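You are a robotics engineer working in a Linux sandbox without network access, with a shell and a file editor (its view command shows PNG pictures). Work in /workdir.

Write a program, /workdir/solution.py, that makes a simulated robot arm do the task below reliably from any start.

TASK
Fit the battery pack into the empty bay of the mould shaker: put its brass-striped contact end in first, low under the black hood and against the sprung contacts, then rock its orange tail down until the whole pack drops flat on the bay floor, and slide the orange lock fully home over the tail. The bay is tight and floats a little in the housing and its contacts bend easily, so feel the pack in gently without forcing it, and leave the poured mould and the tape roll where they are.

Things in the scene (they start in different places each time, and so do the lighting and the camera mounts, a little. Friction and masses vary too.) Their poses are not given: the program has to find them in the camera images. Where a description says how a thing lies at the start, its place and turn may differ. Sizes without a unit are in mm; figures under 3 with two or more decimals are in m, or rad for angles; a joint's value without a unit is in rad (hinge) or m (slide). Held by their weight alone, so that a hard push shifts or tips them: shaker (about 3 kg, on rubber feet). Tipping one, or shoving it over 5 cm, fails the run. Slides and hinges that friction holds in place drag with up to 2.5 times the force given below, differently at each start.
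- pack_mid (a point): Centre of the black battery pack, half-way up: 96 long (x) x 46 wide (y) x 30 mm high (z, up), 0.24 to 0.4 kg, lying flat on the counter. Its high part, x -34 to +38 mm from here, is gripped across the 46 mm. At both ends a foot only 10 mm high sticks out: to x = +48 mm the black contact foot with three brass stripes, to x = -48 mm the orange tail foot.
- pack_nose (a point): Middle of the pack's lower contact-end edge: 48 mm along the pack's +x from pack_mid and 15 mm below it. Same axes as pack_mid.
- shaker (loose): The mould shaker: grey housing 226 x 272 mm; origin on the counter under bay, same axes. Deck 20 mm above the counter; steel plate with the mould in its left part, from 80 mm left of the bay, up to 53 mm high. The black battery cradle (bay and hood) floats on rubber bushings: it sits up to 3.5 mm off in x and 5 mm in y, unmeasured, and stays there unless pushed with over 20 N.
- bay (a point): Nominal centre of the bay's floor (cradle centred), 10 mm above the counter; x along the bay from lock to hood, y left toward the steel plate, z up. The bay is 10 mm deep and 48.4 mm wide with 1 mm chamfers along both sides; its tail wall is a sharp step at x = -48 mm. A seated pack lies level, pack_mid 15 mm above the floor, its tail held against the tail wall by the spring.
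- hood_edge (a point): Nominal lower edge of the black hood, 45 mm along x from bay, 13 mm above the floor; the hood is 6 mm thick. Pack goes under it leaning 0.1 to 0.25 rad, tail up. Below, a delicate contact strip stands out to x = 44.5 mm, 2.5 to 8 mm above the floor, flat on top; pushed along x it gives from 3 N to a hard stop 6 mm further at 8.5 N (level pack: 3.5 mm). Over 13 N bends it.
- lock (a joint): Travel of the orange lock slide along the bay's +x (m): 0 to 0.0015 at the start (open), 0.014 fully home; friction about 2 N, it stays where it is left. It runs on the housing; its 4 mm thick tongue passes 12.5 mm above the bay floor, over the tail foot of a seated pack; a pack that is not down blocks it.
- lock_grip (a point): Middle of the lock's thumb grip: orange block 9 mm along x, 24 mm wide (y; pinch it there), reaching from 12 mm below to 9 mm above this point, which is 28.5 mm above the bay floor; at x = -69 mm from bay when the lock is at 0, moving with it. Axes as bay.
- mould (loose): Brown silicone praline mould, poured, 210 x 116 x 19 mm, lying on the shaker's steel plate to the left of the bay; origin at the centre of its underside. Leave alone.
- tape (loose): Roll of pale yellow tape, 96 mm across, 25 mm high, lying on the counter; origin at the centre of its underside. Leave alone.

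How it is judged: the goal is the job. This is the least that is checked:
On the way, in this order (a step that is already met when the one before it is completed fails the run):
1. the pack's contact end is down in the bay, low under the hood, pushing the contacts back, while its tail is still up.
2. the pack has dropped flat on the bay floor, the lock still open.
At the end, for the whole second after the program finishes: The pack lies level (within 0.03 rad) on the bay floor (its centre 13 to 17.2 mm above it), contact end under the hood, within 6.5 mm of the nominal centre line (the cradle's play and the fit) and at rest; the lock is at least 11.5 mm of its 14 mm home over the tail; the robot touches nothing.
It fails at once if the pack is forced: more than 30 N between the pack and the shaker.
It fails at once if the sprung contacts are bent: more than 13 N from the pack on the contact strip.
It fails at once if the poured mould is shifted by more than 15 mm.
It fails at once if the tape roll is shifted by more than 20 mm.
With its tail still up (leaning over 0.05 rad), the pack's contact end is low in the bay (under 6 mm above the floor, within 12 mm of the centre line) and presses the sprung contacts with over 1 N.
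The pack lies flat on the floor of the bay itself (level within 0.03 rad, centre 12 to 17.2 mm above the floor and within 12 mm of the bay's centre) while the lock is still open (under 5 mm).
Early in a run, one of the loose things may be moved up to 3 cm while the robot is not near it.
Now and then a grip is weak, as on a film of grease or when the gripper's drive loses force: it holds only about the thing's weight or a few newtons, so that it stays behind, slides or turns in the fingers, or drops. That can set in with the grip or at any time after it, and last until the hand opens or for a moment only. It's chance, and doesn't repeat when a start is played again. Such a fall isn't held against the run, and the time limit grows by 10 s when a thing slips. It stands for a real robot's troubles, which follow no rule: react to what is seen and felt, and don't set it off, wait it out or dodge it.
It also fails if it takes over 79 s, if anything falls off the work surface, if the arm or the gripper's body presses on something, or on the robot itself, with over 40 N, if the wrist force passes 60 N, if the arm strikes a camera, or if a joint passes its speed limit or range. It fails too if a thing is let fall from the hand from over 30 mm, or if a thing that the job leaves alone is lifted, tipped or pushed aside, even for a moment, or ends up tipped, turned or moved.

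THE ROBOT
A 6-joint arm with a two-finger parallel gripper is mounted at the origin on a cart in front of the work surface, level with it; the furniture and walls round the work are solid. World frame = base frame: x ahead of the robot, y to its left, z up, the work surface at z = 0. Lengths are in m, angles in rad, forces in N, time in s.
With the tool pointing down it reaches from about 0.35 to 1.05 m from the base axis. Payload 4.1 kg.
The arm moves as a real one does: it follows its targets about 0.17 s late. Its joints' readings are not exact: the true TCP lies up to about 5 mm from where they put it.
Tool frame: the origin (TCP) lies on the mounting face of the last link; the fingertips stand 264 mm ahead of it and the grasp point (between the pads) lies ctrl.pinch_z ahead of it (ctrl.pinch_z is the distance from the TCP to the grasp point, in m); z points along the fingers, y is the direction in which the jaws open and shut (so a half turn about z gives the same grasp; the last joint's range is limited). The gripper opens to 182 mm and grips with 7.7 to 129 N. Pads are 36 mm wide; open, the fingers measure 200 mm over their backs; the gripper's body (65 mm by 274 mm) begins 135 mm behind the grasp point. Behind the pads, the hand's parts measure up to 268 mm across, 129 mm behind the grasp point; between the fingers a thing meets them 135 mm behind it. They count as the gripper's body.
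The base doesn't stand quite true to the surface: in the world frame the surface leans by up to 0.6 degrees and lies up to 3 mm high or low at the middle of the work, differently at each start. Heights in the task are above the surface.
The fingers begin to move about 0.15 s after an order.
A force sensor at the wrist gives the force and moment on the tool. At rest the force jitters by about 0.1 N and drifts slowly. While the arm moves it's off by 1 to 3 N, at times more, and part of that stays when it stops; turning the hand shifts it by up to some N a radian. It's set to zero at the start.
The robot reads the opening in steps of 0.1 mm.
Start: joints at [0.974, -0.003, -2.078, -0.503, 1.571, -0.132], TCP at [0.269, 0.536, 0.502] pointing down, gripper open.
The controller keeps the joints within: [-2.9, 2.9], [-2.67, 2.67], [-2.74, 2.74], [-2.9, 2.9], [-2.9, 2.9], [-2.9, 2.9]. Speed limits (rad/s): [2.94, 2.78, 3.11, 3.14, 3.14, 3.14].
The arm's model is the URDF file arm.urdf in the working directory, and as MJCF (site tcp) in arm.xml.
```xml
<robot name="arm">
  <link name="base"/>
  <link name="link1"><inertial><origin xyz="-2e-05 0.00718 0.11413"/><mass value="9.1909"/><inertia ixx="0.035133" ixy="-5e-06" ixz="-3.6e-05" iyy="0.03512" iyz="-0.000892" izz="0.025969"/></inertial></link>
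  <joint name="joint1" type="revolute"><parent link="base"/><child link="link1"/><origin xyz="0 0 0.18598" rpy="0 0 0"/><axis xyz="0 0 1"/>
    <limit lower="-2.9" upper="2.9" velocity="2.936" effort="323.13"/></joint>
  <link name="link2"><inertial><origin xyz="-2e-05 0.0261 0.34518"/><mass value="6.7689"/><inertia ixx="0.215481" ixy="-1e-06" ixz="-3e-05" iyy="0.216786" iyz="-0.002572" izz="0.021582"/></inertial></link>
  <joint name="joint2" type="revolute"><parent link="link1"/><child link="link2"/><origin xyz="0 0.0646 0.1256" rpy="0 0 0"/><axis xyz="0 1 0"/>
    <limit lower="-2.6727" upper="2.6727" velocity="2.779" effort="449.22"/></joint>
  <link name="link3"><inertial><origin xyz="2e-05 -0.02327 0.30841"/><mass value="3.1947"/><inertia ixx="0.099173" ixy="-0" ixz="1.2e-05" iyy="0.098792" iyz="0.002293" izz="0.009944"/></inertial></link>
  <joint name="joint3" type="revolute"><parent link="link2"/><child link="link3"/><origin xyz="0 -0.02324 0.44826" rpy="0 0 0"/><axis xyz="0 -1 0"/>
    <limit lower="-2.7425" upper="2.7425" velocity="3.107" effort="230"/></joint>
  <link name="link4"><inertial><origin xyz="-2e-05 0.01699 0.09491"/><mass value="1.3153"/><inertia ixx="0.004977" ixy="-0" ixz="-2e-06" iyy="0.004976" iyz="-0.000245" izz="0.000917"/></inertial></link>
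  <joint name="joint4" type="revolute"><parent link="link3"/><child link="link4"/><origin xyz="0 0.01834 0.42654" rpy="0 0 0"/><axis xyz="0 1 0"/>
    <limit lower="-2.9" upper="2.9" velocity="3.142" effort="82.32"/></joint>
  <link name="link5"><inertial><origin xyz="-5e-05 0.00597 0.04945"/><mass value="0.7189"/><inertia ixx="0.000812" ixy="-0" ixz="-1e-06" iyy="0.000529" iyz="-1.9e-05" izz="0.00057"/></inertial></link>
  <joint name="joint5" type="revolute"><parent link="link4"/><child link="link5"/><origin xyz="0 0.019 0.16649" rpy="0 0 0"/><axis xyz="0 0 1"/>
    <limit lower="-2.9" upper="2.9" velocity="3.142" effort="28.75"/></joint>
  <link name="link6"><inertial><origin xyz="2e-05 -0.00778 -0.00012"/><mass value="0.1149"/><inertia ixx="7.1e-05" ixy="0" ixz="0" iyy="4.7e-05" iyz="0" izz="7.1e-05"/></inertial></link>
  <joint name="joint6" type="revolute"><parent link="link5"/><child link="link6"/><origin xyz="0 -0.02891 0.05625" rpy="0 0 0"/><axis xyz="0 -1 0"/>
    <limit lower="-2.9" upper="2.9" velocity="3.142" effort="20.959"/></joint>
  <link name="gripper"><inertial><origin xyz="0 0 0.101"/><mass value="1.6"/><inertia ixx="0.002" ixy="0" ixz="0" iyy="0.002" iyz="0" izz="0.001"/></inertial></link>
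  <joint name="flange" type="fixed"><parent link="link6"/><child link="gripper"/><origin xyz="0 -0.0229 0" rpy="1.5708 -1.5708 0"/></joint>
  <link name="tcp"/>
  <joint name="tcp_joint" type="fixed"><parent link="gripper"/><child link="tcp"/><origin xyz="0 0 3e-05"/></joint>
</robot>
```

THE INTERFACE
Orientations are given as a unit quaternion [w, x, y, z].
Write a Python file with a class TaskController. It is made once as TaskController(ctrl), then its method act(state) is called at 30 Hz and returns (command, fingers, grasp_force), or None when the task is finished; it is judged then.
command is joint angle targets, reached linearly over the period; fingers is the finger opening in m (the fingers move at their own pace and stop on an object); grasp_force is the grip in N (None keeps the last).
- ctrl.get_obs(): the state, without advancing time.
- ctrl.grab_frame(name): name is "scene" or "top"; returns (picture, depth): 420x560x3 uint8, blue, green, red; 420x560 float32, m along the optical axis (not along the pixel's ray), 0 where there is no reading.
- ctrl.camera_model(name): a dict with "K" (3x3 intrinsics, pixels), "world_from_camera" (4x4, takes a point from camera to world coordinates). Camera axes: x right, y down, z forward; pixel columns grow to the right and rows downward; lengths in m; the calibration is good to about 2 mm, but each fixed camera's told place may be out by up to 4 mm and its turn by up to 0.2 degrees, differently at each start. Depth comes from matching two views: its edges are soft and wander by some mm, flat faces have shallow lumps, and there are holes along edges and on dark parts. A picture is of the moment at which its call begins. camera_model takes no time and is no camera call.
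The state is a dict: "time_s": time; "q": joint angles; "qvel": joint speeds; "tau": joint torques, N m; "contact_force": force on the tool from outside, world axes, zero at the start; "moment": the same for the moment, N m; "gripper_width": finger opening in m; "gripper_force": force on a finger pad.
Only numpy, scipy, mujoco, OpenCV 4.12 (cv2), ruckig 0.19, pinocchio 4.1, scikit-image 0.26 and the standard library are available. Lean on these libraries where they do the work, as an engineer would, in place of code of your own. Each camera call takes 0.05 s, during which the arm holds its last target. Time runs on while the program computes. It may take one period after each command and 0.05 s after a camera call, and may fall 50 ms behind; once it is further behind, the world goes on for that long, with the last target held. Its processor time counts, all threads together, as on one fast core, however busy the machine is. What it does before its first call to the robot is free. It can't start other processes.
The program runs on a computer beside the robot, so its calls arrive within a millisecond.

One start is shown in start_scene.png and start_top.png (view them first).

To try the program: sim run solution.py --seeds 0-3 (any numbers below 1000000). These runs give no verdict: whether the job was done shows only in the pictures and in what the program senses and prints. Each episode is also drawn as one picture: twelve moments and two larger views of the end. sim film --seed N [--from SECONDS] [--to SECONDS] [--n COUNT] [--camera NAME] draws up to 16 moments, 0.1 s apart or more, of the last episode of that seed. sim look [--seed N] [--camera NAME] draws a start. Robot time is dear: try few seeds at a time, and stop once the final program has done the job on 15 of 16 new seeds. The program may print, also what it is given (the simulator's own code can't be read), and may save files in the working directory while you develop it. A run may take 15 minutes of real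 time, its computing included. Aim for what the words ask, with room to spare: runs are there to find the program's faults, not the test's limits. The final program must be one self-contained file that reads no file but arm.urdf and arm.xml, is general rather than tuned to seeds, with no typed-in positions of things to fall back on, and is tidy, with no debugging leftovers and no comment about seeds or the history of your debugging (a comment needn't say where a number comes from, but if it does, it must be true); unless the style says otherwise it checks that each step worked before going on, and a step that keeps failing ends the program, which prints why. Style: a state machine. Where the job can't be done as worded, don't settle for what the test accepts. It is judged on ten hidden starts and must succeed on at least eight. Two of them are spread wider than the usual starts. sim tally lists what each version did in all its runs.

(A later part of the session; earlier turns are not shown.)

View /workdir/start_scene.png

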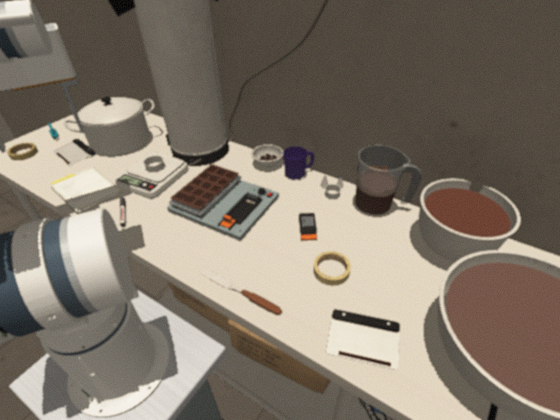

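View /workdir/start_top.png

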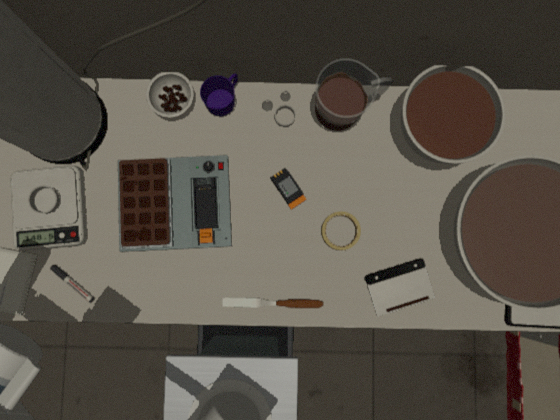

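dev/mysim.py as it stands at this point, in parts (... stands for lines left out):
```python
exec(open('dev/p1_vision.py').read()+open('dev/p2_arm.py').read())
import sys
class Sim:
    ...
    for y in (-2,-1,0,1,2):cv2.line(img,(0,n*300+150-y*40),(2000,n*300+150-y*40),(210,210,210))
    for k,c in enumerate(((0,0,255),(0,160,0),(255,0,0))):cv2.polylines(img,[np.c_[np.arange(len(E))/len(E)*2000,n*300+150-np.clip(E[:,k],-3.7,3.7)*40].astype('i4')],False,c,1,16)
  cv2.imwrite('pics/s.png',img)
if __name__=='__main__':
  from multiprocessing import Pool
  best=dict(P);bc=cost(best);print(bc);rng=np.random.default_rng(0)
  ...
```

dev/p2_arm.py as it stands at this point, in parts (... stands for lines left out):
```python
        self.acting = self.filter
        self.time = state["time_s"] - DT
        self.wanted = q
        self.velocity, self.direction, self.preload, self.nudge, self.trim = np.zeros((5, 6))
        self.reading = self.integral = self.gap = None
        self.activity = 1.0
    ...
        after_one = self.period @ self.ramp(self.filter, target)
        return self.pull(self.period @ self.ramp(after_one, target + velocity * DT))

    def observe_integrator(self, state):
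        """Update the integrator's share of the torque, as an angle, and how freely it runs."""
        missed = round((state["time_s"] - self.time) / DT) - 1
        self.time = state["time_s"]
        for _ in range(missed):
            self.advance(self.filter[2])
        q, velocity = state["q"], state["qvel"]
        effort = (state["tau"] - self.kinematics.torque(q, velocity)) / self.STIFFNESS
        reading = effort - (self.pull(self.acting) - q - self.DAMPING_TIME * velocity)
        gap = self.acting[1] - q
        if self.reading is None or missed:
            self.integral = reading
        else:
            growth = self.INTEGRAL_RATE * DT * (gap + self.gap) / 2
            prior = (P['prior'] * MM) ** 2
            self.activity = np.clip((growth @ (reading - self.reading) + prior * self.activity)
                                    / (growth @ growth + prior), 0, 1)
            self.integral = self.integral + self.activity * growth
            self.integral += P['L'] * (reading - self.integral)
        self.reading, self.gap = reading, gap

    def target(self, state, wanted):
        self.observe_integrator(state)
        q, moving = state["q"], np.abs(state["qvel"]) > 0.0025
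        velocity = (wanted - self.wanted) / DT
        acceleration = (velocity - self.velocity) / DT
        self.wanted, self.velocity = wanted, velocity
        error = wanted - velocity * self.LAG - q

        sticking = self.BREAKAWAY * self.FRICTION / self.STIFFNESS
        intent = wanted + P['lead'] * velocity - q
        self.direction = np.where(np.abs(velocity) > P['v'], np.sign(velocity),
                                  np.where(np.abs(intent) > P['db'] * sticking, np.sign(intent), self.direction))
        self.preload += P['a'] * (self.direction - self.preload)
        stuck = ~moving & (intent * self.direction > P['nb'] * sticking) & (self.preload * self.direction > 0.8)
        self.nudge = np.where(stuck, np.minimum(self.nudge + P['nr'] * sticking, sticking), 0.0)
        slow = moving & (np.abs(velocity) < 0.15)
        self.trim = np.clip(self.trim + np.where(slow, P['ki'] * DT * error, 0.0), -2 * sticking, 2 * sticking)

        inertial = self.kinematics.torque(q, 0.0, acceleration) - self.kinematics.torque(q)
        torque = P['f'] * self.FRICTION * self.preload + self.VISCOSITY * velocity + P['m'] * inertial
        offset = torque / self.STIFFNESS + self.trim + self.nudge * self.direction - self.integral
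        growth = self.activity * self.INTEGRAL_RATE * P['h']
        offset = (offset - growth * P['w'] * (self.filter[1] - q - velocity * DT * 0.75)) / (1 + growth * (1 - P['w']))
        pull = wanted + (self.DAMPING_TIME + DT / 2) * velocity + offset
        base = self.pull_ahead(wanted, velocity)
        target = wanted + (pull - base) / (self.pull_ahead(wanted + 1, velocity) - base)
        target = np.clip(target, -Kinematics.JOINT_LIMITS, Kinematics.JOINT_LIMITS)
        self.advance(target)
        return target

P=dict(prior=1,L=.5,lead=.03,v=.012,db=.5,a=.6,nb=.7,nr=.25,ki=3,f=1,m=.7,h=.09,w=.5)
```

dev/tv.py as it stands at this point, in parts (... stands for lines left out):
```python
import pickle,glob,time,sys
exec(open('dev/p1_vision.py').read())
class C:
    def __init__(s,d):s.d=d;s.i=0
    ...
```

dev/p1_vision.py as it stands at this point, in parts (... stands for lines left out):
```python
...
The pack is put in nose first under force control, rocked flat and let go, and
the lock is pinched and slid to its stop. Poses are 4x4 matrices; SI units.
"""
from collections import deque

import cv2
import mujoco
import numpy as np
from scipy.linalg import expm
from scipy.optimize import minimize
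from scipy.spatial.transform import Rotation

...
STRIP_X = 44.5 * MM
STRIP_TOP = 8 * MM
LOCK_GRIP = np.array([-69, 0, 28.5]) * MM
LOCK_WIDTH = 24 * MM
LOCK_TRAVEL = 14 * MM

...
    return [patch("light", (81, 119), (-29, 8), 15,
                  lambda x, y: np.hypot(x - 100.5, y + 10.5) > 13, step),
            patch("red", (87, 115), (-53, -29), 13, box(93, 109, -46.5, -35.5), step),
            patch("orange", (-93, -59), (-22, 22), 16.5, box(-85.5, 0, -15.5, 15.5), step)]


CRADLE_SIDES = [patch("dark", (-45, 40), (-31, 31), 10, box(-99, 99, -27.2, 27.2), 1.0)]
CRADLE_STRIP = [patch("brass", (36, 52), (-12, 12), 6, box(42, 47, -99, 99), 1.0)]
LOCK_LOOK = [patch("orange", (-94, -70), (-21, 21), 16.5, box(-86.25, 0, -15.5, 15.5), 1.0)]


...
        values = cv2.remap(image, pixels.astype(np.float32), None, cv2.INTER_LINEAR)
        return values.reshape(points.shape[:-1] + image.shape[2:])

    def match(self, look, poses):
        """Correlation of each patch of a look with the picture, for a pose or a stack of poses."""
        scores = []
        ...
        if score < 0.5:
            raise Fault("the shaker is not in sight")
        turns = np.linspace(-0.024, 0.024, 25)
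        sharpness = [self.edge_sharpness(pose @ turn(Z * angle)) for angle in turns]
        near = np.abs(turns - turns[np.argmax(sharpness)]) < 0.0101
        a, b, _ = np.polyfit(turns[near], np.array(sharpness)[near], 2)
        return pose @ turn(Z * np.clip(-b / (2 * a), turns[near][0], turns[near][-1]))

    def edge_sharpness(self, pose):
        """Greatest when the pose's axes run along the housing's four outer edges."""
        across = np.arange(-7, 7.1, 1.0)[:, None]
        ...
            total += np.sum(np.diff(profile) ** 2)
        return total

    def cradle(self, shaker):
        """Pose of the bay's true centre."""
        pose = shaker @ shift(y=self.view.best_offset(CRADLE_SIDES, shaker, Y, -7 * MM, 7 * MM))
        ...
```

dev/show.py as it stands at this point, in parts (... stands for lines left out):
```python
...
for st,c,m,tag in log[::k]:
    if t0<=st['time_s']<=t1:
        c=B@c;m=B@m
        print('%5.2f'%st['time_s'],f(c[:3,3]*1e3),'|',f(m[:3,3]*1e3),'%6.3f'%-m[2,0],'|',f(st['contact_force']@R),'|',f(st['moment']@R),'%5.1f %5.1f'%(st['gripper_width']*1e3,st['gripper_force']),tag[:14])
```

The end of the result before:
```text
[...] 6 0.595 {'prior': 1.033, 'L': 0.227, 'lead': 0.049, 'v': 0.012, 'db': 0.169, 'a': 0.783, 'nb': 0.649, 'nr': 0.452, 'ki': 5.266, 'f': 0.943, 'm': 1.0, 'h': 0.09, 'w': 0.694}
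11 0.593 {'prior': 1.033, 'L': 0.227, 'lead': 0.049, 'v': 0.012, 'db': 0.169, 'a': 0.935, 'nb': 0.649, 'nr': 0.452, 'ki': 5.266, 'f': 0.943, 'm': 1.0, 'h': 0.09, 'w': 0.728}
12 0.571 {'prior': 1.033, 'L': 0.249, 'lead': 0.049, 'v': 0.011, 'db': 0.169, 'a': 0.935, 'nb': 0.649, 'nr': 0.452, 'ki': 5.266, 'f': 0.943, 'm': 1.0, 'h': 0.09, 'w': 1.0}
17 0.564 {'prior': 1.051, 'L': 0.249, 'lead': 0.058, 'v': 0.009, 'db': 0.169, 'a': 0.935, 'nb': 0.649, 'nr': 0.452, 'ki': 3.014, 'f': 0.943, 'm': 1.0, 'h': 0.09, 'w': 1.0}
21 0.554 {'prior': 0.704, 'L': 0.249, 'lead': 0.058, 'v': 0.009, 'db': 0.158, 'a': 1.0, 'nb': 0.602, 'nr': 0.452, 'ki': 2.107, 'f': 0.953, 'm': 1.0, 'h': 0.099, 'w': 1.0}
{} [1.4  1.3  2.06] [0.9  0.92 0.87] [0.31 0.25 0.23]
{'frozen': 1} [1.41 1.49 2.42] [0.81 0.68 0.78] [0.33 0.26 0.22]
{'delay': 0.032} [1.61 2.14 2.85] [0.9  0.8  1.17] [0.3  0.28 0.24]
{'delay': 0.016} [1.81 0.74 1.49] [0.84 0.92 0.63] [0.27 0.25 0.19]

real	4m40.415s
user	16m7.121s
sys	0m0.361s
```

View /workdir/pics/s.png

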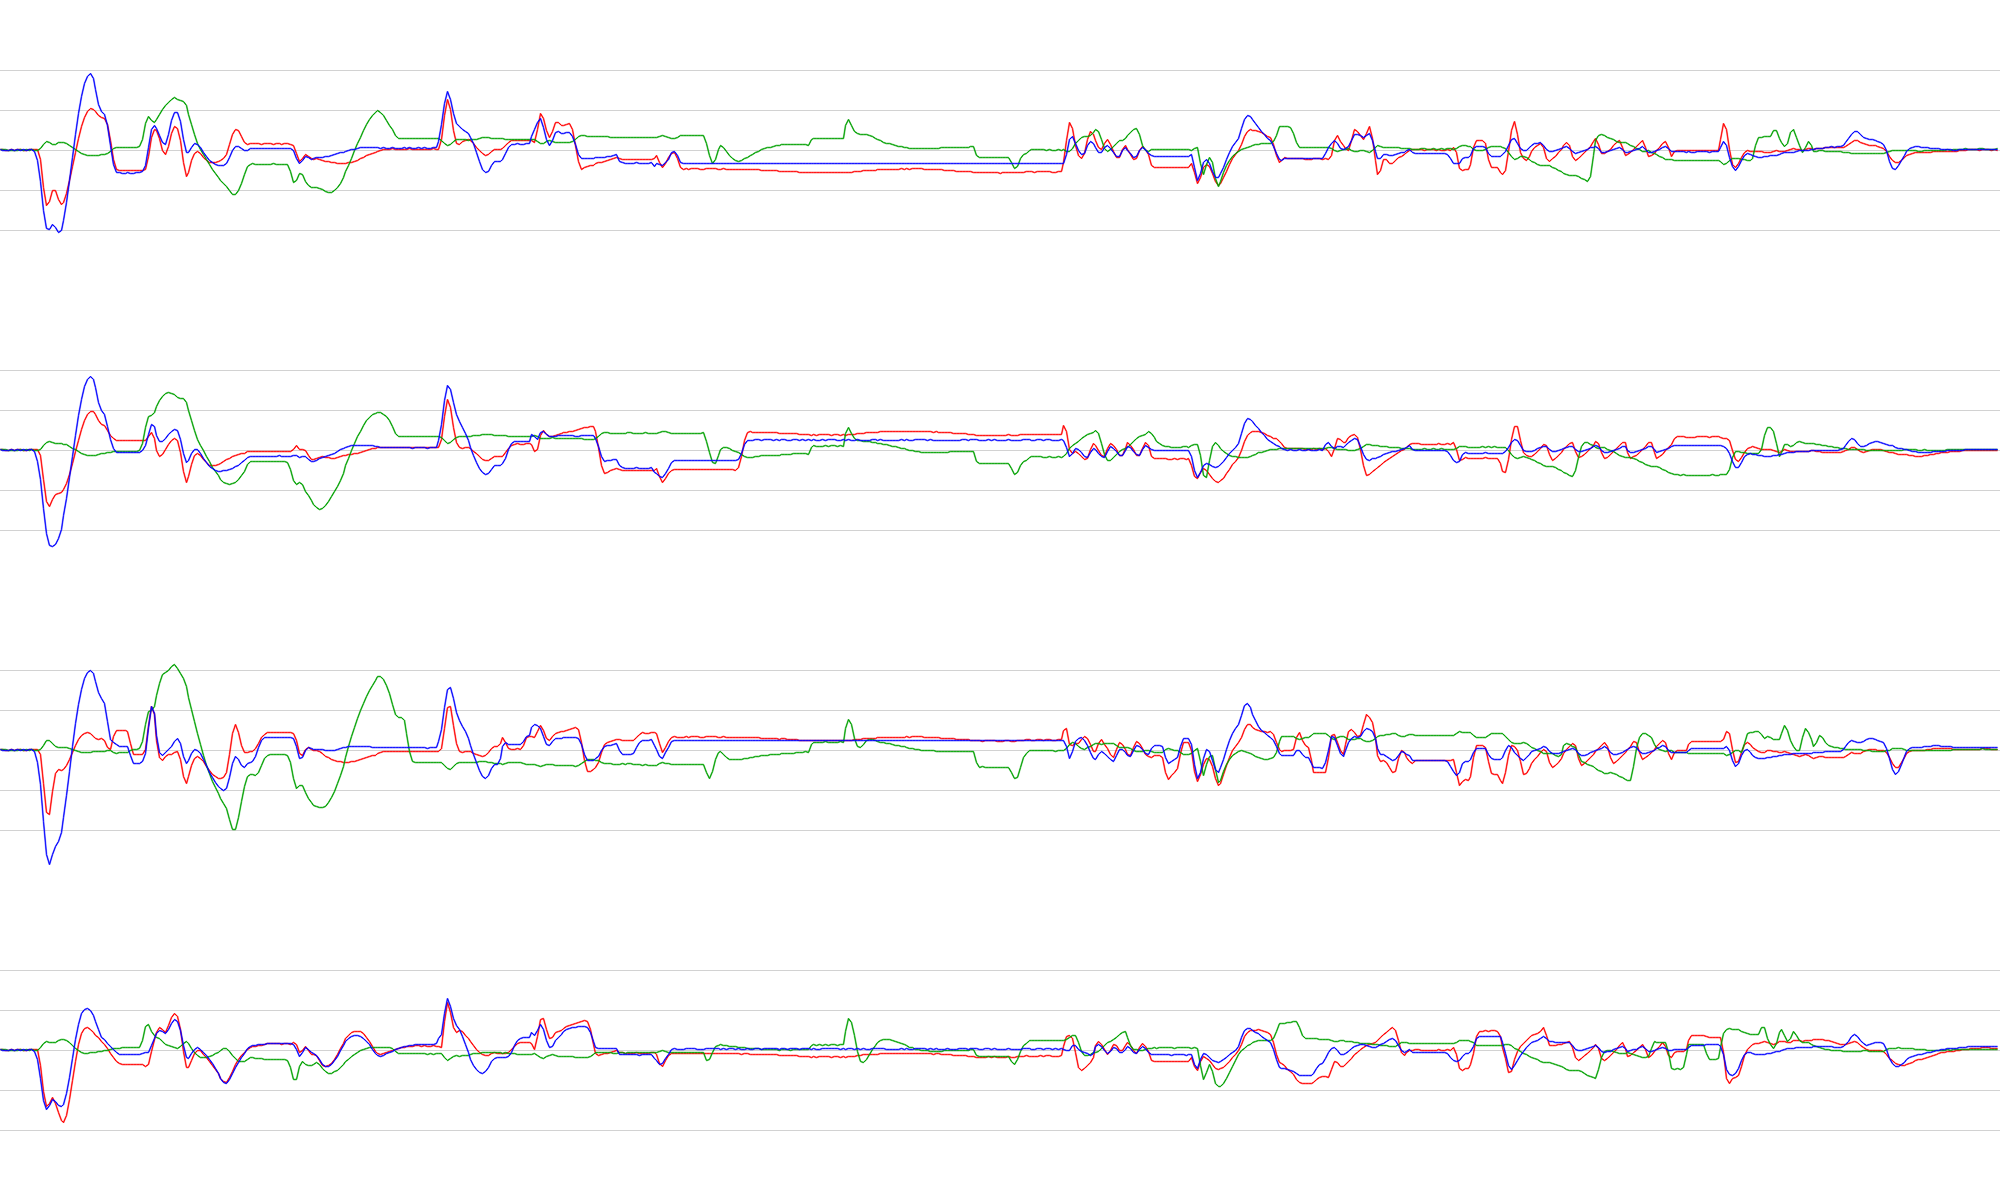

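```bash
cd /workdir; python - <<'E'
s=open('dev/p2_arm.py').read()
i=s.index('    def observe_integrator')
s=s[:i]+'''    def observe_integrator(self, state):
        """Update the integrator's share of the torque, as an angle, and how freely it runs."""
        missed = round((state["time_s"] - self.time) / DT) - 1
        self.time = state["time_s"]
        for _ in range(missed):
            self.advance(self.filter[2])
        q, velocity = state["q"], state["qvel"]
        effort = (state["tau"] - self.kinematics.torque(q, velocity)) / self.STIFFNESS
        reading = effort - (self.pull(self.acting) - q - self.DAMPING_TIME * velocity)
        gap = self.acting[1] - q
        if self.reading is None or missed:
            self.integral = reading
        else:
            growth = self.INTEGRAL_RATE * DT * (gap + self.gap) / 2
            memory = 5e-7
            self.activity = np.clip((growth @ (reading - self.reading) + memory * self.activity)
                                    / (growth @ growth + memory), 0, 1)
            expected = self.integral + self.activity * growth
            self.integral = expected + 0.25 * (reading - expected)
        self.reading, self.gap = reading, gap

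    def friction_offset(self, state, wanted, velocity):
        """Friction torque to supply, as an angle, with a nudge for joints that are stuck."""
        moving = np.abs(state["qvel"]) > 0.0025
        sticking = self.BREAKAWAY * self.FRICTION / self.STIFFNESS
        intent = wanted + 0.055 * velocity - state["q"]
        self.direction = np.where(np.abs(intent) > 0.25 * sticking, np.sign(intent), self.direction)
        self.direction = np.where(np.abs(velocity) > 0.009, np.sign(velocity), self.direction)
        stuck = ~moving & (intent * self.direction > 0.6 * sticking)
        self.nudge = np.where(stuck, np.minimum(self.nudge + 0.45 * sticking, sticking), 0.0)
        error = wanted - self.LAG * velocity - state["q"]
        creeping = moving & (np.abs(velocity) < 0.15)
        self.trim = np.clip(self.trim + 2.5 * DT * error * creeping, -2 * sticking, 2 * sticking)
        friction = 0.95 * self.FRICTION * self.direction + self.VISCOSITY * velocity
        return friction / self.STIFFNESS + self.nudge * self.direction + self.trim

    def target(self, state, wanted):
        self.observe_integrator(state)
        q = state["q"]
        velocity = (wanted - self.wanted) / DT
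        acceleration = (velocity - self.velocity) / DT
        self.wanted, self.velocity = wanted, velocity
        inertial = self.kinematics.torque(q, 0.0, acceleration) - self.kinematics.torque(q)
        coming_gap = self.filter[1] - q - 0.75 * DT * velocity
        coming_integral = self.integral + self.activity * self.INTEGRAL_RATE * 3 * DT * coming_gap
        pull = (wanted + (self.DAMPING_TIME + DT / 2) * velocity + inertial / self.STIFFNESS
                + self.friction_offset(state, wanted, velocity) - coming_integral)
        base = self.pull_ahead(wanted, velocity)
        target = wanted + (pull - base) / (self.pull_ahead(wanted + 1, velocity) - base)
        target = np.clip(target, -Kinematics.JOINT_LIMITS, Kinematics.JOINT_LIMITS)
        self.advance(target)
        return target


class Hand:
    """Motions of the hand. Each is a generator that sets the goal and yields once per period."""

    def __init__(self, state):
        self.kinematics = Kinematics()
        self.servo = Servo(self.kinematics, state)
        self.joints = np.array(state["q"])
        self.goal = self.kinematics.forward(self.joints)
        self.opening, self.squeeze = state["gripper_width"], None
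        self.readings = deque(maxlen=6)
        self.bias = np.zeros(3)
        self.sense(state)

    def sense(self, state):
        self.state = state
        self.pose = self.kinematics.forward(state["q"])
        self.readings.append(np.array(state["contact_force"]))

    def command(self):
        return self.servo.target(self.state, self.joints), self.opening, self.squeeze

    @property
    def width(self):
        return self.state["gripper_width"]

    def force(self, samples=1):
        """Outside force on the hand since the last tare, in world axes."""
        return np.mean(list(self.readings)[-samples:], axis=0) - self.bias

    def aim(self, pose):
        self.joints = self.kinematics.inverse(pose, self.joints)
        self.goal = pose

    def wait(self, seconds):
        for _ in range(round(seconds / DT)):
            yield

    def tare(self):
        yield from self.wait(0.3)
        self.bias = np.mean(self.readings, axis=0)

    def move(self, pose, speed=0.6, force_limit=15.0, watch=None):
        """Go straight to a pose; stop with a fault if the force changes by more than the limit."""
        start, before = self.goal, self.force(3)
        travel, rotvec = pose[:3, 3] - start[:3, 3], rotvec_between(start, pose)
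        length = max(np.linalg.norm(travel), 0.3 * np.linalg.norm(rotvec), 0.1 * MM)
        plan, profile = ruckig.InputParameter(1), ruckig.Trajectory(1)
        plan.target_position = [length]
        plan.max_velocity, plan.max_acceleration, plan.max_jerk = [speed], [1.2], [min(6.0, 1 + 40 * length)]
        ruckig.Ruckig(1).calculate(plan, profile)
        for time in np.arange(DT, profile.duration + DT, DT):
            share = profile.at_time(min(time, profile.duration))[0][0] / length
            step = turn(rotvec * share) @ start
            step[:3, 3] = start[:3, 3] + travel * share
            self.aim(step)
            yield
            if np.linalg.norm(self.force() - before) > force_limit:
                self.aim(self.pose)
                raise Fault("the hand ran into something")
            if watch:
                watch()

    def feel(self, direction, speed, distance, threshold=2.0):
        """Creep until something resists and stop just there; returns the hand's position, or None."""
        for _ in range(round(distance / speed / DT)):
            self.aim(shift(*direction * speed * DT) @ self.goal)
            yield
            if -self.force() @ direction > threshold:
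                touch = self.pose[:3, 3]
                self.aim(shift(*direction * ((touch - self.goal[:3, 3]) @ direction)) @ self.goal)
                return touch
        return None

    def grip(self, opening, squeeze=None):
        """Order the fingers and wait until they have come to rest."""
        self.opening, self.squeeze = opening, squeeze
        yield from self.wait(0.25)
        for _ in range(round(1.2 / DT)):
            last = self.width
            yield
            if abs(self.width - last) < 0.3 * MM:
                return

'''
s=s.replace('self.velocity, self.direction, self.preload, self.nudge, self.trim = np.zeros((5, 6))','self.velocity, self.direction, self.nudge, self.trim = np.zeros((4, 6))')
open('dev/p2_arm.py','w').write(s)

s=open('dev/p1_vision.py').read()
s=s.replace('import numpy as np\n','import numpy as np\nimport ruckig\n')
s=s.replace('patch("orange", (-93, -59), (-22, 22), 16.5, box(-85.5, 0, -15.5, 15.5), step)','patch("orange", (-68, -57), (-22, 22), 16.5, box(-99, 0, -15.5, 15.5), step)')
s=s.replace('box(-86.25, 0','box(-85.5, 0')
s=s.replace('LOCK_WIDTH =','SWITCH_TOP = np.array([101, -41, 13]) * MM\nLOCK_WIDTH =')
s=s.replace('''    def match(self, look''','''    def spot(self, channel, point):
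        """Where the coloured spot nearest to a world point lies, taken at that point's range; or None."""
        offsets = np.arange(-40, 41) * MM
        across, down = np.meshgrid(offsets, offsets)
        grid = point + across[..., None] * self.pose[:3, 0] + down[..., None] * self.pose[:3, 1]
        colour = self.sample(self.channels[channel], grid)
        count, labels = cv2.connectedComponents((colour > max(0.6 * colour.max(), 0.25)).astype(np.uint8))
        spots = [grid[labels == i].mean(axis=0) for i in range(1, count) if np.sum(labels == i) > 25]
        return min(spots, key=lambda spot: np.linalg.norm(spot - point), default=None)

    def match(self, look''')
i=s.index('    def edge_sharpness');j=s.index('    def cradle')
s=s[:i]+'''    def edge_sharpness(self, pose, angle):
        """Greatest when the pose's axes, turned by the angle, run along the housing's outer edges."""
        across = np.arange(-8, 8.1, 0.5)[:, None]
        total = 0.0
        for x, y, heading, length in HOUSING_EDGES:
            along = np.arange(-length / 2, length / 2, 1.5)[None]
            points = np.dstack(np.broadcast_arrays(along, across, 0.0)) * MM
            edge = pose @ shift(x * MM, y * MM, 10 * MM) @ turn(Z * (heading + angle))
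            steps = np.diff(self.view.sample(self.view.channels["dark"], apply(edge, points)).mean(axis=1))
            total += np.hanning(len(steps)) @ steps ** 2
        return total

'''+s[j:]
s=s.replace('self.edge_sharpness(pose @ turn(Z * angle))','self.edge_sharpness(pose, angle)')
s=s.replace('''        return pose @ turn(Z * np.clip(-b / (2 * a), turns[near][0], turns[near][-1]))''','''        return pose @ turn(Z * np.clip(-b / (2 * a), turns[near][0], turns[near][-1]))''')
s=s.replace('CRADLE_SIDES =','''# Middle (x, y in mm), heading and length (mm) of the housing's edges, corners left out.
HOUSING_EDGES = [(15, -60, 0, 210), (15, 212, 0, 210), (-98, 76, np.pi / 2, 256), (128, 76, np.pi / 2, 256)]
CRADLE_SIDES =''')
open('dev/p1_vision.py','w').write(s)
E
cat > dev/p3_task.py <<'E'

# -------------------------------------------------------------------- task

PAD_HALF_WIDTH = 18 * MM
GRASP = shift(-48 * MM, 0, 15 * MM)     # the hand in the frame of the pack's nose
PACK_SQUEEZE, LOCK_SQUEEZE = 70.0, 20.0
FINGER_ROOM = 14 * MM                   # opening beyond a thing's width
TRAVEL_HEIGHT = 55 * MM                 # above the bay floor; clears the lock's grip

ENTRY_LEAN = 0.22
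ENTRY_X = 38.5 * MM                     # the nose comes down short of hood and contacts
NOSE_GAP = 0.8 * MM                     # the nose glides this far above the floor
COMPRESSION = 4.7 * MM                  # of the contacts' 6 mm; the tail then clears its wall
LEVEL_X = 48.5 * MM                     # the nose once the tail is inside the bay
STRIP_FORCE_LIMIT = 9.5
LOCK_LEAN = 0.15                        # keeps the elbow off its limit close to the base

ATTEMPTS = 3


class TaskController:
    """State machine. Each state is a generator method that returns the next state.

    look -> feel_bay -> grasp -> carry -> land -> press_contacts -> rock
         -> release -> check_seated -> close_lock -> verify
    """

    def __init__(self, ctrl):
        self.ctrl = ctrl
        self.hand = None
        self.machine = self.run()
        self.seen_shaker = None     # in the top camera's coordinates
        self.cradle = None          # the bay in the shaker's frame
        self.camera_error = None    # takes the top camera's coordinates to the arm's
        self.bay_felt = False
        self.seated = False
        self.pressed_in_vain = False
        self.rest_pose = None       # where the pack lay on the counter

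    def act(self, state):
        if self.hand is None:
            self.hand = Hand(state)
            self.home = self.hand.goal
        else:
            self.hand.sense(state)
        try:
            next(self.machine)
        except StopIteration:
            return None
        return self.hand.command()

    def run(self):
        after_fault = {self.carry: self.put_down, self.land: self.put_down,
                       self.press_contacts: self.let_go, self.rock: self.let_go,
                       self.put_down: self.let_go}
        faults = Counter()
        state = self.look
        while state is not None:
            try:
                state = yield from state()
            except Fault as fault:
                faults[state] += 1
                print(f"{self.hand.state['time_s']:.1f} s, {state.__name__}: {fault}")
                if faults[state] >= ATTEMPTS:
                    print(f"Giving up: {state.__name__} failed {ATTEMPTS} times.")
                    return
                state = after_fault.get(state, self.look)
        print("The pack is seated and the lock is home.")

    # ---- seeing

    @property
    def shaker(self):
        return self.camera_error @ self.seen_shaker

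    @property
    def bay(self):
        return self.shaker @ self.cradle

    def survey(self):
        """Take the arm out of the top camera's way and look."""
        hand = self.hand
        if np.linalg.norm(hand.goal[:3, 3] - self.home[:3, 3]) > 0.01:
            rise = max(0.1 - hand.goal[2, 3], 0.0)
            yield from hand.move(shift(z=rise) @ hand.goal)
            yield from hand.move(self.home)
            yield from hand.wait(0.15)
        return Survey(View(self.ctrl, "top", 3))

    def confirm(self, view, channel, expected, tolerance, complaint):
        """Check with the scene camera that a coloured spot is where it should be."""
        spot = view.spot(channel, expected) if expected is not None else None
        if expected is not None and (spot is None or np.linalg.norm(spot - expected) > tolerance):
            raise Fault(complaint)
        return spot

    def check_hold(self):
        if abs(self.hand.width - PACK_WIDTH) > 3 * MM:
            raise Fault("the pack is not between the fingers")

    def check_tail_in_hand(self, view, tolerance):
        """Check that the orange tail has kept its place relative to the hand."""
        tail = apply(self.hand.pose @ np.linalg.inv(GRASP), TAIL_TOP)
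        if self.tail_sight is not None:
            spot = self.confirm(view, "orange", tail + self.tail_sight, tolerance, "the pack slipped")
            self.tail_sight = spot - tail

    # ---- states: finding things

    def look(self):
        survey = yield from self.survey()
        scene = View(self.ctrl, "scene", 2)
        shaker, self.seen_pack = survey.shaker(), survey.pack()
        in_shaker = relative(shaker, self.seen_pack)
        on_counter = apply(in_shaker, GRASP[:3, 3] * X)[2] < -FLOOR_HEIGHT + 3 * MM
        if self.seen_shaker is not None and on_counter:
            self.bay_felt &= np.linalg.norm(shaker[:3, 3] - self.seen_shaker[:3, 3]) < 3 * MM
        self.seen_shaker = shaker
        self.lock_travel = survey.lock_travel(shaker)
        self.switch_spot = scene.spot("red", apply(shaker, SWITCH_TOP))
        self.tail_spot = None
        if on_counter:
            self.rest_pose = self.seen_pack
            self.tail_spot = scene.spot("orange", apply(self.seen_pack, TAIL_TOP))
            self.counter_sight = None if self.tail_spot is None \
                else self.tail_spot - apply(self.seen_pack, TAIL_TOP)
        if not self.bay_felt:
            if not on_counter:
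                raise Fault("the pack does not lie flat on the counter")
            self.cradle = relative(shaker, survey.cradle(shaker))
            return self.feel_bay
        if self.seated:
            return self.close_lock
        in_bay = relative(self.cradle, in_shaker)
        if np.linalg.norm(in_bay[:2, 3] - [LEVEL_X, 0]) < 3 * MM and lean_of(in_bay) < 0.07 \
                and not self.pressed_in_vain:
            return self.check_seated
        return self.grasp

    def feel_bay(self):
        """Touch floor, side walls and tail wall with the closed fingertips."""
        hand, seen = self.hand, self.seen_shaker @ self.cradle

        def touch(axis, speed, distance, name):
            yield from hand.tare()
            point = yield from hand.feel(seen[:3, :3] @ axis, speed, distance)
            if point is None:
                raise Fault(f"found no {name}")
            return apply(np.linalg.inv(seen), point)

        def go(x, y, z):
            return hand.move(seen @ shift(x, y, z), speed=0.15, force_limit=20.0)

        hand.opening, hand.squeeze = 0.0, LOCK_SQUEEZE
        yield from hand.move(seen @ shift(z=TRAVEL_HEIGHT + 10 * MM))
        yield from hand.wait(0.15)
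        self.confirm(View(self.ctrl, "scene", 2), "red", self.switch_spot, 3 * MM, "the shaker has moved")
        yield from go(0, 0, 13 * MM)
        floor = (yield from touch(-Z, 8 * MM, 27 * MM, "bay floor"))[2]
        height = floor + 3.5 * MM
        yield from go(0, 0, height)
        left = (yield from touch(Y, 9 * MM, 30 * MM, "left wall"))[1]
        yield from go(0, left - 26 * MM, height)
        right = (yield from touch(-Y, 6 * MM, 14 * MM, "right wall"))[1]
        centre = (left + right) / 2
        yield from go(-15 * MM, centre, height)
        tail = (yield from touch(-X, 9 * MM, 30 * MM, "tail wall"))[0]
        yield from go(tail + 4 * MM, centre, height)
        felt = seen @ shift(tail - PAD_HALF_WIDTH - TAIL_WALL_X, centre, floor)
        self.camera_error = shift(*(felt[:3, 3] - seen[:3, 3]))
        self.bay_felt = True
        yield from hand.move(felt @ shift(-15 * MM, 0, TRAVEL_HEIGHT))
        return self.grasp

    # ---- states: fetching the pack

    def grasp(self):
        hand = self.hand
        grasp = self.camera_error @ self.seen_pack @ GRASP
        hand.opening = PACK_WIDTH + FINGER_ROOM
        yield from hand.move(grasp @ shift(z=50 * MM))
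        yield from hand.wait(0.15)
        self.confirm(View(self.ctrl, "scene", 2), "orange", self.tail_spot, 3 * MM, "the pack has moved")
        yield from hand.move(grasp, speed=0.08, force_limit=8.0)
        yield from hand.wait(0.1)
        yield from hand.grip(0.0, PACK_SQUEEZE)
        if abs(hand.width - PACK_WIDTH) > 3 * MM:
            yield from hand.grip(hand.width + FINGER_ROOM)
            raise Fault("the fingers missed the pack")
        self.pressed_in_vain = False
        self.tail_sight = None if self.counter_sight is None else self.counter_sight - self.camera_error[:3, 3]
        return self.carry

    def carry(self):
        hand = self.hand
        nose = relative(self.bay, hand.goal) @ np.linalg.inv(GRASP)
        x, y, z = nose[:3, 3]
        if ENTRY_X < x < LEVEL_X + 5 * MM and abs(y) < 5 * MM and abs(z) < 6 * MM:
            # The nose may be under the hood: raise the tail, then draw the pack back.
            raised = nose @ turn(Y * max(ENTRY_LEAN - lean_of(nose), 0.0)) @ GRASP
            for back in (0.0, ENTRY_X - x):
                yield from hand.move(self.bay @ shift(back, 0, NOSE_GAP) @ raised, speed=0.04, force_limit=10.0)
        yield from hand.move(shift(z=42 * MM) @ hand.goal, speed=0.15, watch=self.check_hold)
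        yield from hand.wait(0.15)
        self.check_tail_in_hand(View(self.ctrl, "scene", 2), 6 * MM)
        self.in_hand, self.nose, self.lean = GRASP, np.array([ENTRY_X, 0, 30 * MM]), ENTRY_LEAN
        yield from hand.move(self.insertion_pose(), speed=0.3, watch=self.check_hold)
        yield from hand.wait(0.15)
        view = View(self.ctrl, "scene", 2)
        self.check_tail_in_hand(view, 5 * MM)
        self.confirm(view, "red", self.switch_spot, 4 * MM, "the shaker has moved")
        return self.land

    def put_down(self):
        """Lay a badly held pack back where it came from."""
        hand = self.hand
        if abs(hand.width - PACK_WIDTH) > 3 * MM:
            return self.let_go
        above = shift(z=42 * MM) @ self.camera_error @ self.rest_pose @ GRASP
        yield from hand.move(shift(z=max(above[2, 3] + 10 * MM - hand.goal[2, 3], 0.0)) @ hand.goal, speed=0.15)
        yield from hand.move(above, speed=0.3, watch=self.check_hold)
        yield from hand.tare()
        yield from hand.feel(-Z, 20 * MM, 44 * MM)
        return self.let_go

    def let_go(self):
        yield from self.hand.grip(PACK_WIDTH + FINGER_ROOM)
        return self.look

    # ---- states: fitting the pack

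    def insertion_pose(self):
        return self.bay @ shift(*self.nose) @ turn(Y * self.lean) @ self.in_hand

    def felt_nose(self):
        return (relative(self.bay, self.hand.pose) @ np.linalg.inv(self.in_hand))[:3, 3]

    def bay_force(self, samples=2):
        return self.hand.force(samples) @ self.bay[:3, :3]

    def correct_nose(self, error):
        """The nose turned out to be `error` short of where it was thought to be."""
        self.in_hand = turn(-Y * self.lean) @ shift(*error) @ turn(Y * self.lean) @ self.in_hand
        self.nose = self.nose - error

    def step_pack(self):
        """One period of the insertion; the pack gives way to a push from either side wall."""
        self.nose[1] += give_way(self.bay_force()[1])
        self.hand.aim(self.insertion_pose())
        yield
        self.check_hold()

    def land(self):
        """Lower the nose between the side walls onto the floor."""
        self.nose[2] = 14 * MM
        yield from self.hand.move(self.insertion_pose(), speed=0.05, force_limit=5.0)
        yield from self.hand.tare()
        sidesteps, blocked_for = [2.5 * MM, -2.5 * MM], 0.0
        while True:
            support, height = self.bay_force(1)[2], self.felt_nose()[2]
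            if support > 2.0 and height < 4 * MM:
                break
            if height < -4 * MM:
                raise Fault("the nose found no floor")
            blocked_for += DT * (support > 2.0)
            if blocked_for > 0.8:
                if not sidesteps:
                    raise Fault("the nose does not enter the bay")
                for self.nose[1:] in ((self.nose[1], height + 2 * MM), (sidesteps.pop(), height + 2 * MM)):
                    yield from self.hand.move(self.insertion_pose())
                blocked_for = 0.0
            speed = 7 * MM if height > 3.5 * MM else 4 * MM
            self.nose[2] -= speed * DT * np.clip(1 - support / 3.0, -1, 1)
            yield from self.step_pack()
        self.correct_nose(Z * height)
        self.nose[2] = NOSE_GAP
        for _ in range(round(0.3 / DT)):
            yield from self.step_pack()
        return self.press_contacts

    def strip_x(self):
        """Where the nose is when its leaning end face meets the contact strip."""
        return STRIP_X - (STRIP_TOP - self.nose[2]) * np.tan(self.lean)

    def press_contacts(self):
        """Slide the nose under the hood, find the contacts and push them back."""
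        while True:
            push, lift = -self.bay_force()[0], self.bay_force()[2]
            if push > 2.0 and lift < 2.0:
                break
            if self.nose[0] > self.strip_x() + 6 * MM or self.nose[2] > NOSE_GAP + 1.5 * MM:
                raise Fault("the nose found no contacts")
            self.nose += (Z * 2 * MM if lift > 2.0 else X * 5 * MM) * DT
            yield from self.step_pack()
        self.correct_nose(X * (self.felt_nose()[0] - self.strip_x()))
        while self.nose[0] < self.strip_x() + COMPRESSION - 1 * MM:
            if -self.bay_force(1)[0] > STRIP_FORCE_LIMIT:
                self.nose[0] = self.felt_nose()[0] - 1 * MM
                yield from self.step_pack()
                raise Fault("the nose met something hard")
            self.nose[0] += 4 * MM * DT
            yield from self.step_pack()
        if -self.bay_force(4)[0] < 3.5:
            raise Fault("the pack gives way in the fingers")
        return self.rock

    def rock(self):
        """Turn the pack about its nose, past lock and tail wall, and set it on the floor."""
        extra = 0.0
        while self.lean > 0:
            push, lift = -self.bay_force(1)[0], self.bay_force()[2]
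            if push > STRIP_FORCE_LIMIT:
                extra -= 6 * MM * DT
            if lift > 7.0 and self.lean < 0.06:
                break
            if lift > 7.0:
                if extra > 2 * MM:
                    raise Fault("the tail does not clear its wall")
                extra += 0.7 * MM
                for _ in range(round(0.3 / DT)):
                    self.lean += 0.08 * DT
                    yield from self.step_pack()
            if self.lean > 0.06 and -self.bay_force(6)[0] < 3.0:
                raise Fault("the pack gives way in the fingers")
            self.lean -= (0.06 if self.lean > 0.07 else 0.08) * DT
            wanted_x = min(self.strip_x() + COMPRESSION, LEVEL_X) + extra
            self.nose[0] += np.clip(wanted_x - self.nose[0], -6 * MM * DT, 3 * MM * DT)
            yield from self.step_pack()
        while self.bay_force(1)[2] < 7.0 and self.nose[2] > -3 * MM:
            self.nose[2] -= 3 * MM * DT
            yield from self.step_pack()
        return self.release

    def release(self):
        yield from self.hand.grip(PACK_WIDTH + FINGER_ROOM)
        return self.check_seated

    def check_seated(self):
        """Press on the pack near its tail: that seats it and measures its height."""
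        hand, bay = self.hand, self.bay
        above = bay @ shift(-18 * MM, 0, PACK_HEIGHT + 11 * MM)
        if hand.goal[2, 3] > above[2, 3] + 0.05:
            yield from hand.move(above @ shift(z=30 * MM))
        yield from hand.move(above, speed=0.15)
        yield from hand.grip(0.0, LOCK_SQUEEZE)
        yield from hand.tare()
        touch = yield from hand.feel(-bay[:3, 2], 8 * MM, 15 * MM, threshold=6.0)
        yield from hand.move(above @ shift(z=4 * MM), speed=0.15, force_limit=40.0)
        if touch is None or abs(apply(np.linalg.inv(bay), touch)[2] - PACK_HEIGHT) > 1.8 * MM:
            self.pressed_in_vain = True
            raise Fault("the pack does not lie on the bay floor")
        self.seated = True
        return self.close_lock

    # ---- states: locking

    def close_lock(self):
        hand, shaker = self.hand, self.shaker
        along, across = shaker[:3, 0], shaker[:3, 1]
        pinch = shaker @ shift(*LOCK_GRIP) @ shift(self.lock_travel - 8 * MM, 0, -4 * MM) @ turn(Y * LOCK_LEAN)

        def step(advance):
            hand.aim(shift(*(along * advance + across * give_way(hand.force(2) @ across))) @ hand.goal)
            yield

        hand.opening, hand.squeeze = LOCK_WIDTH + FINGER_ROOM, LOCK_SQUEEZE
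        yield from hand.move(shift(z=23 * MM) @ pinch)
        yield from hand.move(pinch, speed=0.08, force_limit=8.0)
        yield from hand.tare()
        while hand.opening > LOCK_WIDTH - 6 * MM:
            hand.opening -= 25 * MM * DT
            yield from step(0.0)
        hand.opening = 0.0
        for _ in range(round(0.3 / DT)):
            yield from step(0.0)
        pinched = abs(hand.width - LOCK_WIDTH) < 3 * MM

        start, to_go, drags, stopped = hand.pose[:3, 3], LOCK_TRAVEL - self.lock_travel, [], False
        while pinched and not stopped and (hand.goal[:3, 3] - start) @ along < to_go + 5 * MM:
            left = to_go - (hand.pose[:3, 3] - start) @ along
            yield from step((12 * MM if left > 4 * MM else 4 * MM) * DT)
            drag = -hand.force() @ along
            if left > 4 * MM:
                drags.append(drag)
            stopped = drag > (np.median(drags) + 2.5 if left < 4 * MM and len(drags) > 5 else 8.0)
        hand.aim(shift(*along * ((hand.pose[:3, 3] - hand.goal[:3, 3]) @ along)) @ hand.goal)
        yield from hand.grip(LOCK_WIDTH + FINGER_ROOM)
        if not pinched:
            raise Fault("the fingers missed the lock")
        if not stopped:
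            raise Fault("the lock slipped in the fingers")
        return self.verify

    def verify(self):
        survey = yield from self.survey()
        self.seen_shaker = survey.shaker()
        pack = relative(self.seen_shaker @ self.cradle, survey.pack())
        if np.linalg.norm(pack[:3, 3] - X * LEVEL_X) > 7 * MM:
            self.seated = False
            raise Fault("the pack is not in the bay")
        if survey.lock_travel(self.seen_shaker) < LOCK_TRAVEL - 2 * MM:
            raise Fault("the lock is not home")
        return None


def give_way(force):
    """Sideways step for one period that relieves a sideways force."""
    return np.sign(force) * np.clip(abs(force) - 1.0, 0.0, 5.0) * 1.0 * MM * DT
E
sed -i 's/^from collections import deque/from collections import Counter, deque/' dev/p1_vision.py
cat > dev/wrap.py <<'E'

import pickle as _pk, sys as _sys
_Base=TaskController
_spot=View.spot
def _sp(self,ch,p):
    r=_spot(self,ch,p);print('   spot',ch,None if r is None else ((r-p)*1e3).round(1));return r
View.spot=_sp
_feel=Hand.feel
def _fl(self,d,*a,**k):
    r=yield from _feel(self,d,*a,**k)
    c=_CUR[0];print('   feel %.1f'%self.state['time_s'],d.round(1),None if r is None else (apply(np.linalg.inv(c.bay if c.bay_felt else c.seen_shaker@c.cradle),r)*1e3).round(2));return r
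Hand.feel=_fl
_CUR=[None];_FR=[]
_pack=Survey.pack
def _pa(self):
    r=_pack(self);sh=self.shaker() if False else None;c=_CUR[0]
    if c.seen_shaker is not None:
        b=relative(c.seen_shaker@c.cradle,r);print('   pack in bay',(b[:3,3]*1e3).round(1),Rotation.from_matrix(b[:3,:3]).as_rotvec().round(3))
    return r
Survey.pack=_pa
_lt=Survey.lock_travel
def _l(self,sh):
    r=_lt(self,sh);print('   shaker',(sh[:3,3]*1e3).round(1),round(yaw_of(sh),4),'lock %.1f'%(r*1e3));return r
Survey.lock_travel=_l
_cn=_Base.correct_nose
def _c(self,e):print('   correct',(e*1e3).round(2),'y %.2f'%(self.nose[1]*1e3));_cn(self,e)
_Base.correct_nose=_c
class _Ctrl:
    def __init__(s,c):s.c=c
    def grab_frame(s,n):
        f=s.c.grab_frame(n);_FR.append((n,_CUR[0].hand.state['time_s'],f));return f
    def camera_model(s,n):return s.c.camera_model(n)
class TaskController(_Base):
    def __init__(s,ctrl):
        super().__init__(_Ctrl(ctrl));s.log=[];_CUR[0]=s;s.last=None;s.pk={};s.t0={}
    def act(s,st):
        r=super().act(st)
        g=s.machine.gi_yieldfrom;tag=g.__name__ if g else 'end'
        h=s.hand
        if r is not None and 'inject' in globals():r=inject(s,tag,st,r)
        ins=tag in('land','press_contacts','rock','release')
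        inv=np.linalg.inv(s.in_hand) if ins else np.eye(4)
        st=dict(st);st['bias']=h.bias.copy();st['cmd']=None if r is None else r[0];st['act']=h.servo.activity;st['want']=h.joints
        s.log.append((st,h.goal@inv,h.pose@inv,tag))
        if tag!=s.last:s.seq=getattr(s,'seq',[])+[[tag,st['time_s'],np.zeros(3)]];s.last=tag
        if s.cradle is not None:s.seq[-1][2]=np.maximum(s.seq[-1][2],abs(h.force()@s.seen_shaker[:3,:3]))
        if r is None or (st['time_s']>78 and len(s.log)%60==0):
            k=int(abs(s.ctrl.camera_model('top')['world_from_camera'][0,3])*1e6)
            print('   '+' | '.join('%s %.1f %s'%(a,b,c.round(0).astype(int)) for a,b,c in s.seq),'id',k)
            if s.camera_error is not None:print('   camerr',(s.camera_error[:3,3]*1e3).round(1),'cradle',(s.cradle[:2,3]*1e3).round(1))
            _pk.dump((s.log,s.bay if s.camera_error is not None else np.eye(4)),open('data/run_%d.pkl'%k,'wb'))
            _pk.dump((_FR,{n:s.ctrl.camera_model(n) for n in('top','scene')}),open('data/fr_%d.pkl'%k,'wb'))
        return r
E
cat > dev/mk.sh <<'E'
cd /workdir; cat dev/p1_vision.py dev/p2_arm.py dev/p3_task.py > solution.py; cat solution.py dev/wrap.py > dev/logged.py
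E
sed -i "s/f(st\['contact_force'\]@R)/f((st['contact_force']-st.get('bias',0))@R)/" dev/show.py
sh dev/mk.sh; python dev/tv.py; python - <<'E'
import re
m=open('/workdir/dev/mysim.py').read()
exec(m[:m.index("if __name__")]);plot()
# reach and dry run of a move
for x in (.40,.42,.44):
  for lean in (0,.15):
    try:print(x,lean,K.inverse(shift(x,0,.035)@turn(Y*lean),q0).round(2))
    except Fault as f:print(x,lean,f)
S=Sim(np.array([0.974, -0.003, -2.078, -0.503, 1.571, -0.132]));st=S.state();st['gripper_width']=.1;h=Hand(st);vm=0;home=h.goal
import time
for p in (shift(.5,-.07,.075)@turn(-Z*.3),shift(.5,-.07,.02),shift(.5,-.35,.07)@turn(Z*.6),home,shift(.4,-.07,.1)@turn(Y*.15),home):
    t=S.t;c=0
    for _ in h.move(p):
        t1=time.process_time();cm=h.command()[0];c=max(c,time.process_time()-t1);S.step(cm);h.sense(S.state());vm=np.maximum(vm,abs(S.d.qvel))
    print(round(S.t-t,2),vm.round(2),((h.pose-p)[:3,3]*1e3).round(1),round(c,4))
E
```

```text
193 t 0.07 0.12 0.13 sh [545.4  21.1   5.1] -0.0711 [0.86 0.92 0.96] cr [ 2.4 -4. ] lk 0.4 pack [ 583.2 -130.8   -6.3] 0.015 [0.9  0.89]
192 t 0.04 0.11 0.10 sh [545.4  21.2   4.9] -0.0711 [0.86 0.92 0.96] cr [ 2.6 -4. ] lk 0.4 pack [ 583.2 -130.8   -6.4] 0.018 [0.9  0.89]
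209 t 0.03 0.13 0.11 sh [524.7  -1.2  13.7] -0.1425 [0.81 0.9  0.94] cr [ 0.2 -3.6] lk 0.6 pack [ 606.1 -158.2    2.5] -0.297 [0.91 0.89]
210 t 0.03 0.12 0.11 sh [524.7  -1.1  13.8] -0.1424 [0.8  0.89 0.94] cr [ 0.2 -3.8] lk 0.4 pack [ 606.1 -158.3    2.7] -0.298 [0.9  0.89]
199 t 0.02 0.08 0.08 sh [558.6 -65.5   7.8] 0.0472 [0.83 0.89 0.93] cr [ 1.8 -1.8] lk 0.2 pack [ 641.2 -197.8   -1.5] -0.171 [0.92 0.87]
198 t 0.02 0.09 0.09 sh [558.7 -65.4   7.8] 0.0468 [0.83 0.89 0.94] cr [ 1.8 -1.8] lk 0.2 pack [ 641.3 -197.7   -1.5] -0.169 [0.91 0.88]
217 t 0.03 0.12 0.13 sh [491.   13.9  14.4] -0.1738 [0.85 0.91 0.94] cr [-0.6 -1.8] lk 0.8 pack [ 637.6 -175.5    3.2] -0.147 [0.92 0.87]
216 t 0.03 0.15 0.15 sh [491.1  14.   14.5] -0.1738 [0.84 0.89 0.94] cr [-0.8 -2. ] lk 0.6 pack [ 637.7 -175.5    3.3] -0.145 [0.92 0.87]
176 t 0.04 0.15 0.14 sh [511.2 -64.7   9.9] -0.1496 [0.9  0.93 0.92] cr [-1.   1.8] lk 2.2 pack [ 5.045e+02 -2.555e+02  2.000e-01] 0.245 [0.9 0.9]
176 t 0.03 0.15 0.13 sh [511.3 -64.7  10. ] -0.1494 [0.9  0.93 0.92] cr [-1.2  1.8] lk 2.0 pack [ 5.045e+02 -2.557e+02  3.000e-01] 0.242 [0.9 0.9]
213 t 0.03 0.09 0.09 sh [518.1 -46.9   7.1] 0.1844 [0.88 0.91 0.94] cr [-0.8 -1.8] lk -0.2 pack [ 501.9 -367.6   -3.2] -0.234 [0.91 0.92]
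213 t 0.03 0.16 0.15 sh [518.2 -46.7   7.1] 0.1843 [0.88 0.9  0.95] cr [-1.  -1.8] lk -0.2 pack [ 501.9 -367.3   -3.3] -0.228 [0.92 0.92]
{} [1.39 1.46 2.09] [0.81 0.93 0.96] [0.31 0.26 0.23]
{'frozen': 1} [1.42 1.46 2.44] [0.82 0.9  0.78] [0.31 0.26 0.21]
{'delay': 0.032} [1.61 2.16 2.86] [1.11 0.82 1.13] [0.33 0.25 0.24]
{'delay': 0.016} [1.83 1.04 1.49] [0.86 0.98 0.58] [0.29 0.24 0.2 ]
0.4 0 the pose is out of the arm's reach
0.4 0.15 [-0.18  0.05 -2.61 -0.95  1.54 -0.17]
0.42 0 [-0.19  0.13 -2.7  -1.25  1.57 -0.19]
0.42 0.15 [-0.17  0.09 -2.56 -0.94  1.55 -0.17]
0.44 0 [-0.18  0.16 -2.65 -1.24  1.57 -0.18]
0.44 0.15 [-0.16  0.13 -2.52 -0.93  1.55 -0.16]
1.83 [1.33 0.8  0.8  0.68 0.   0.23] [ 0.5 -0.3  0.2] 0.0122
0.87 [1.33 0.8  0.8  0.68 0.   0.71] [-0.5 -0.  -0.4] 0.0002
1.2 [1.33 0.8  0.8  0.68 0.   1.76] [-0.6 -0.1 -0.7] 0.0002
2.27 [1.52 1.13 0.85 0.72 0.   1.76] [-0.6 -0.1 -0.6] 0.0003
1.77 [1.52 1.13 0.85 0.72 0.12 1.76] [ 0.6 -0.6  0.3] 0.0001
1.77 [1.52 1.13 0.85 0.72 0.12 1.76] [-0.2 -0.2 -0.5] 0.0001
```

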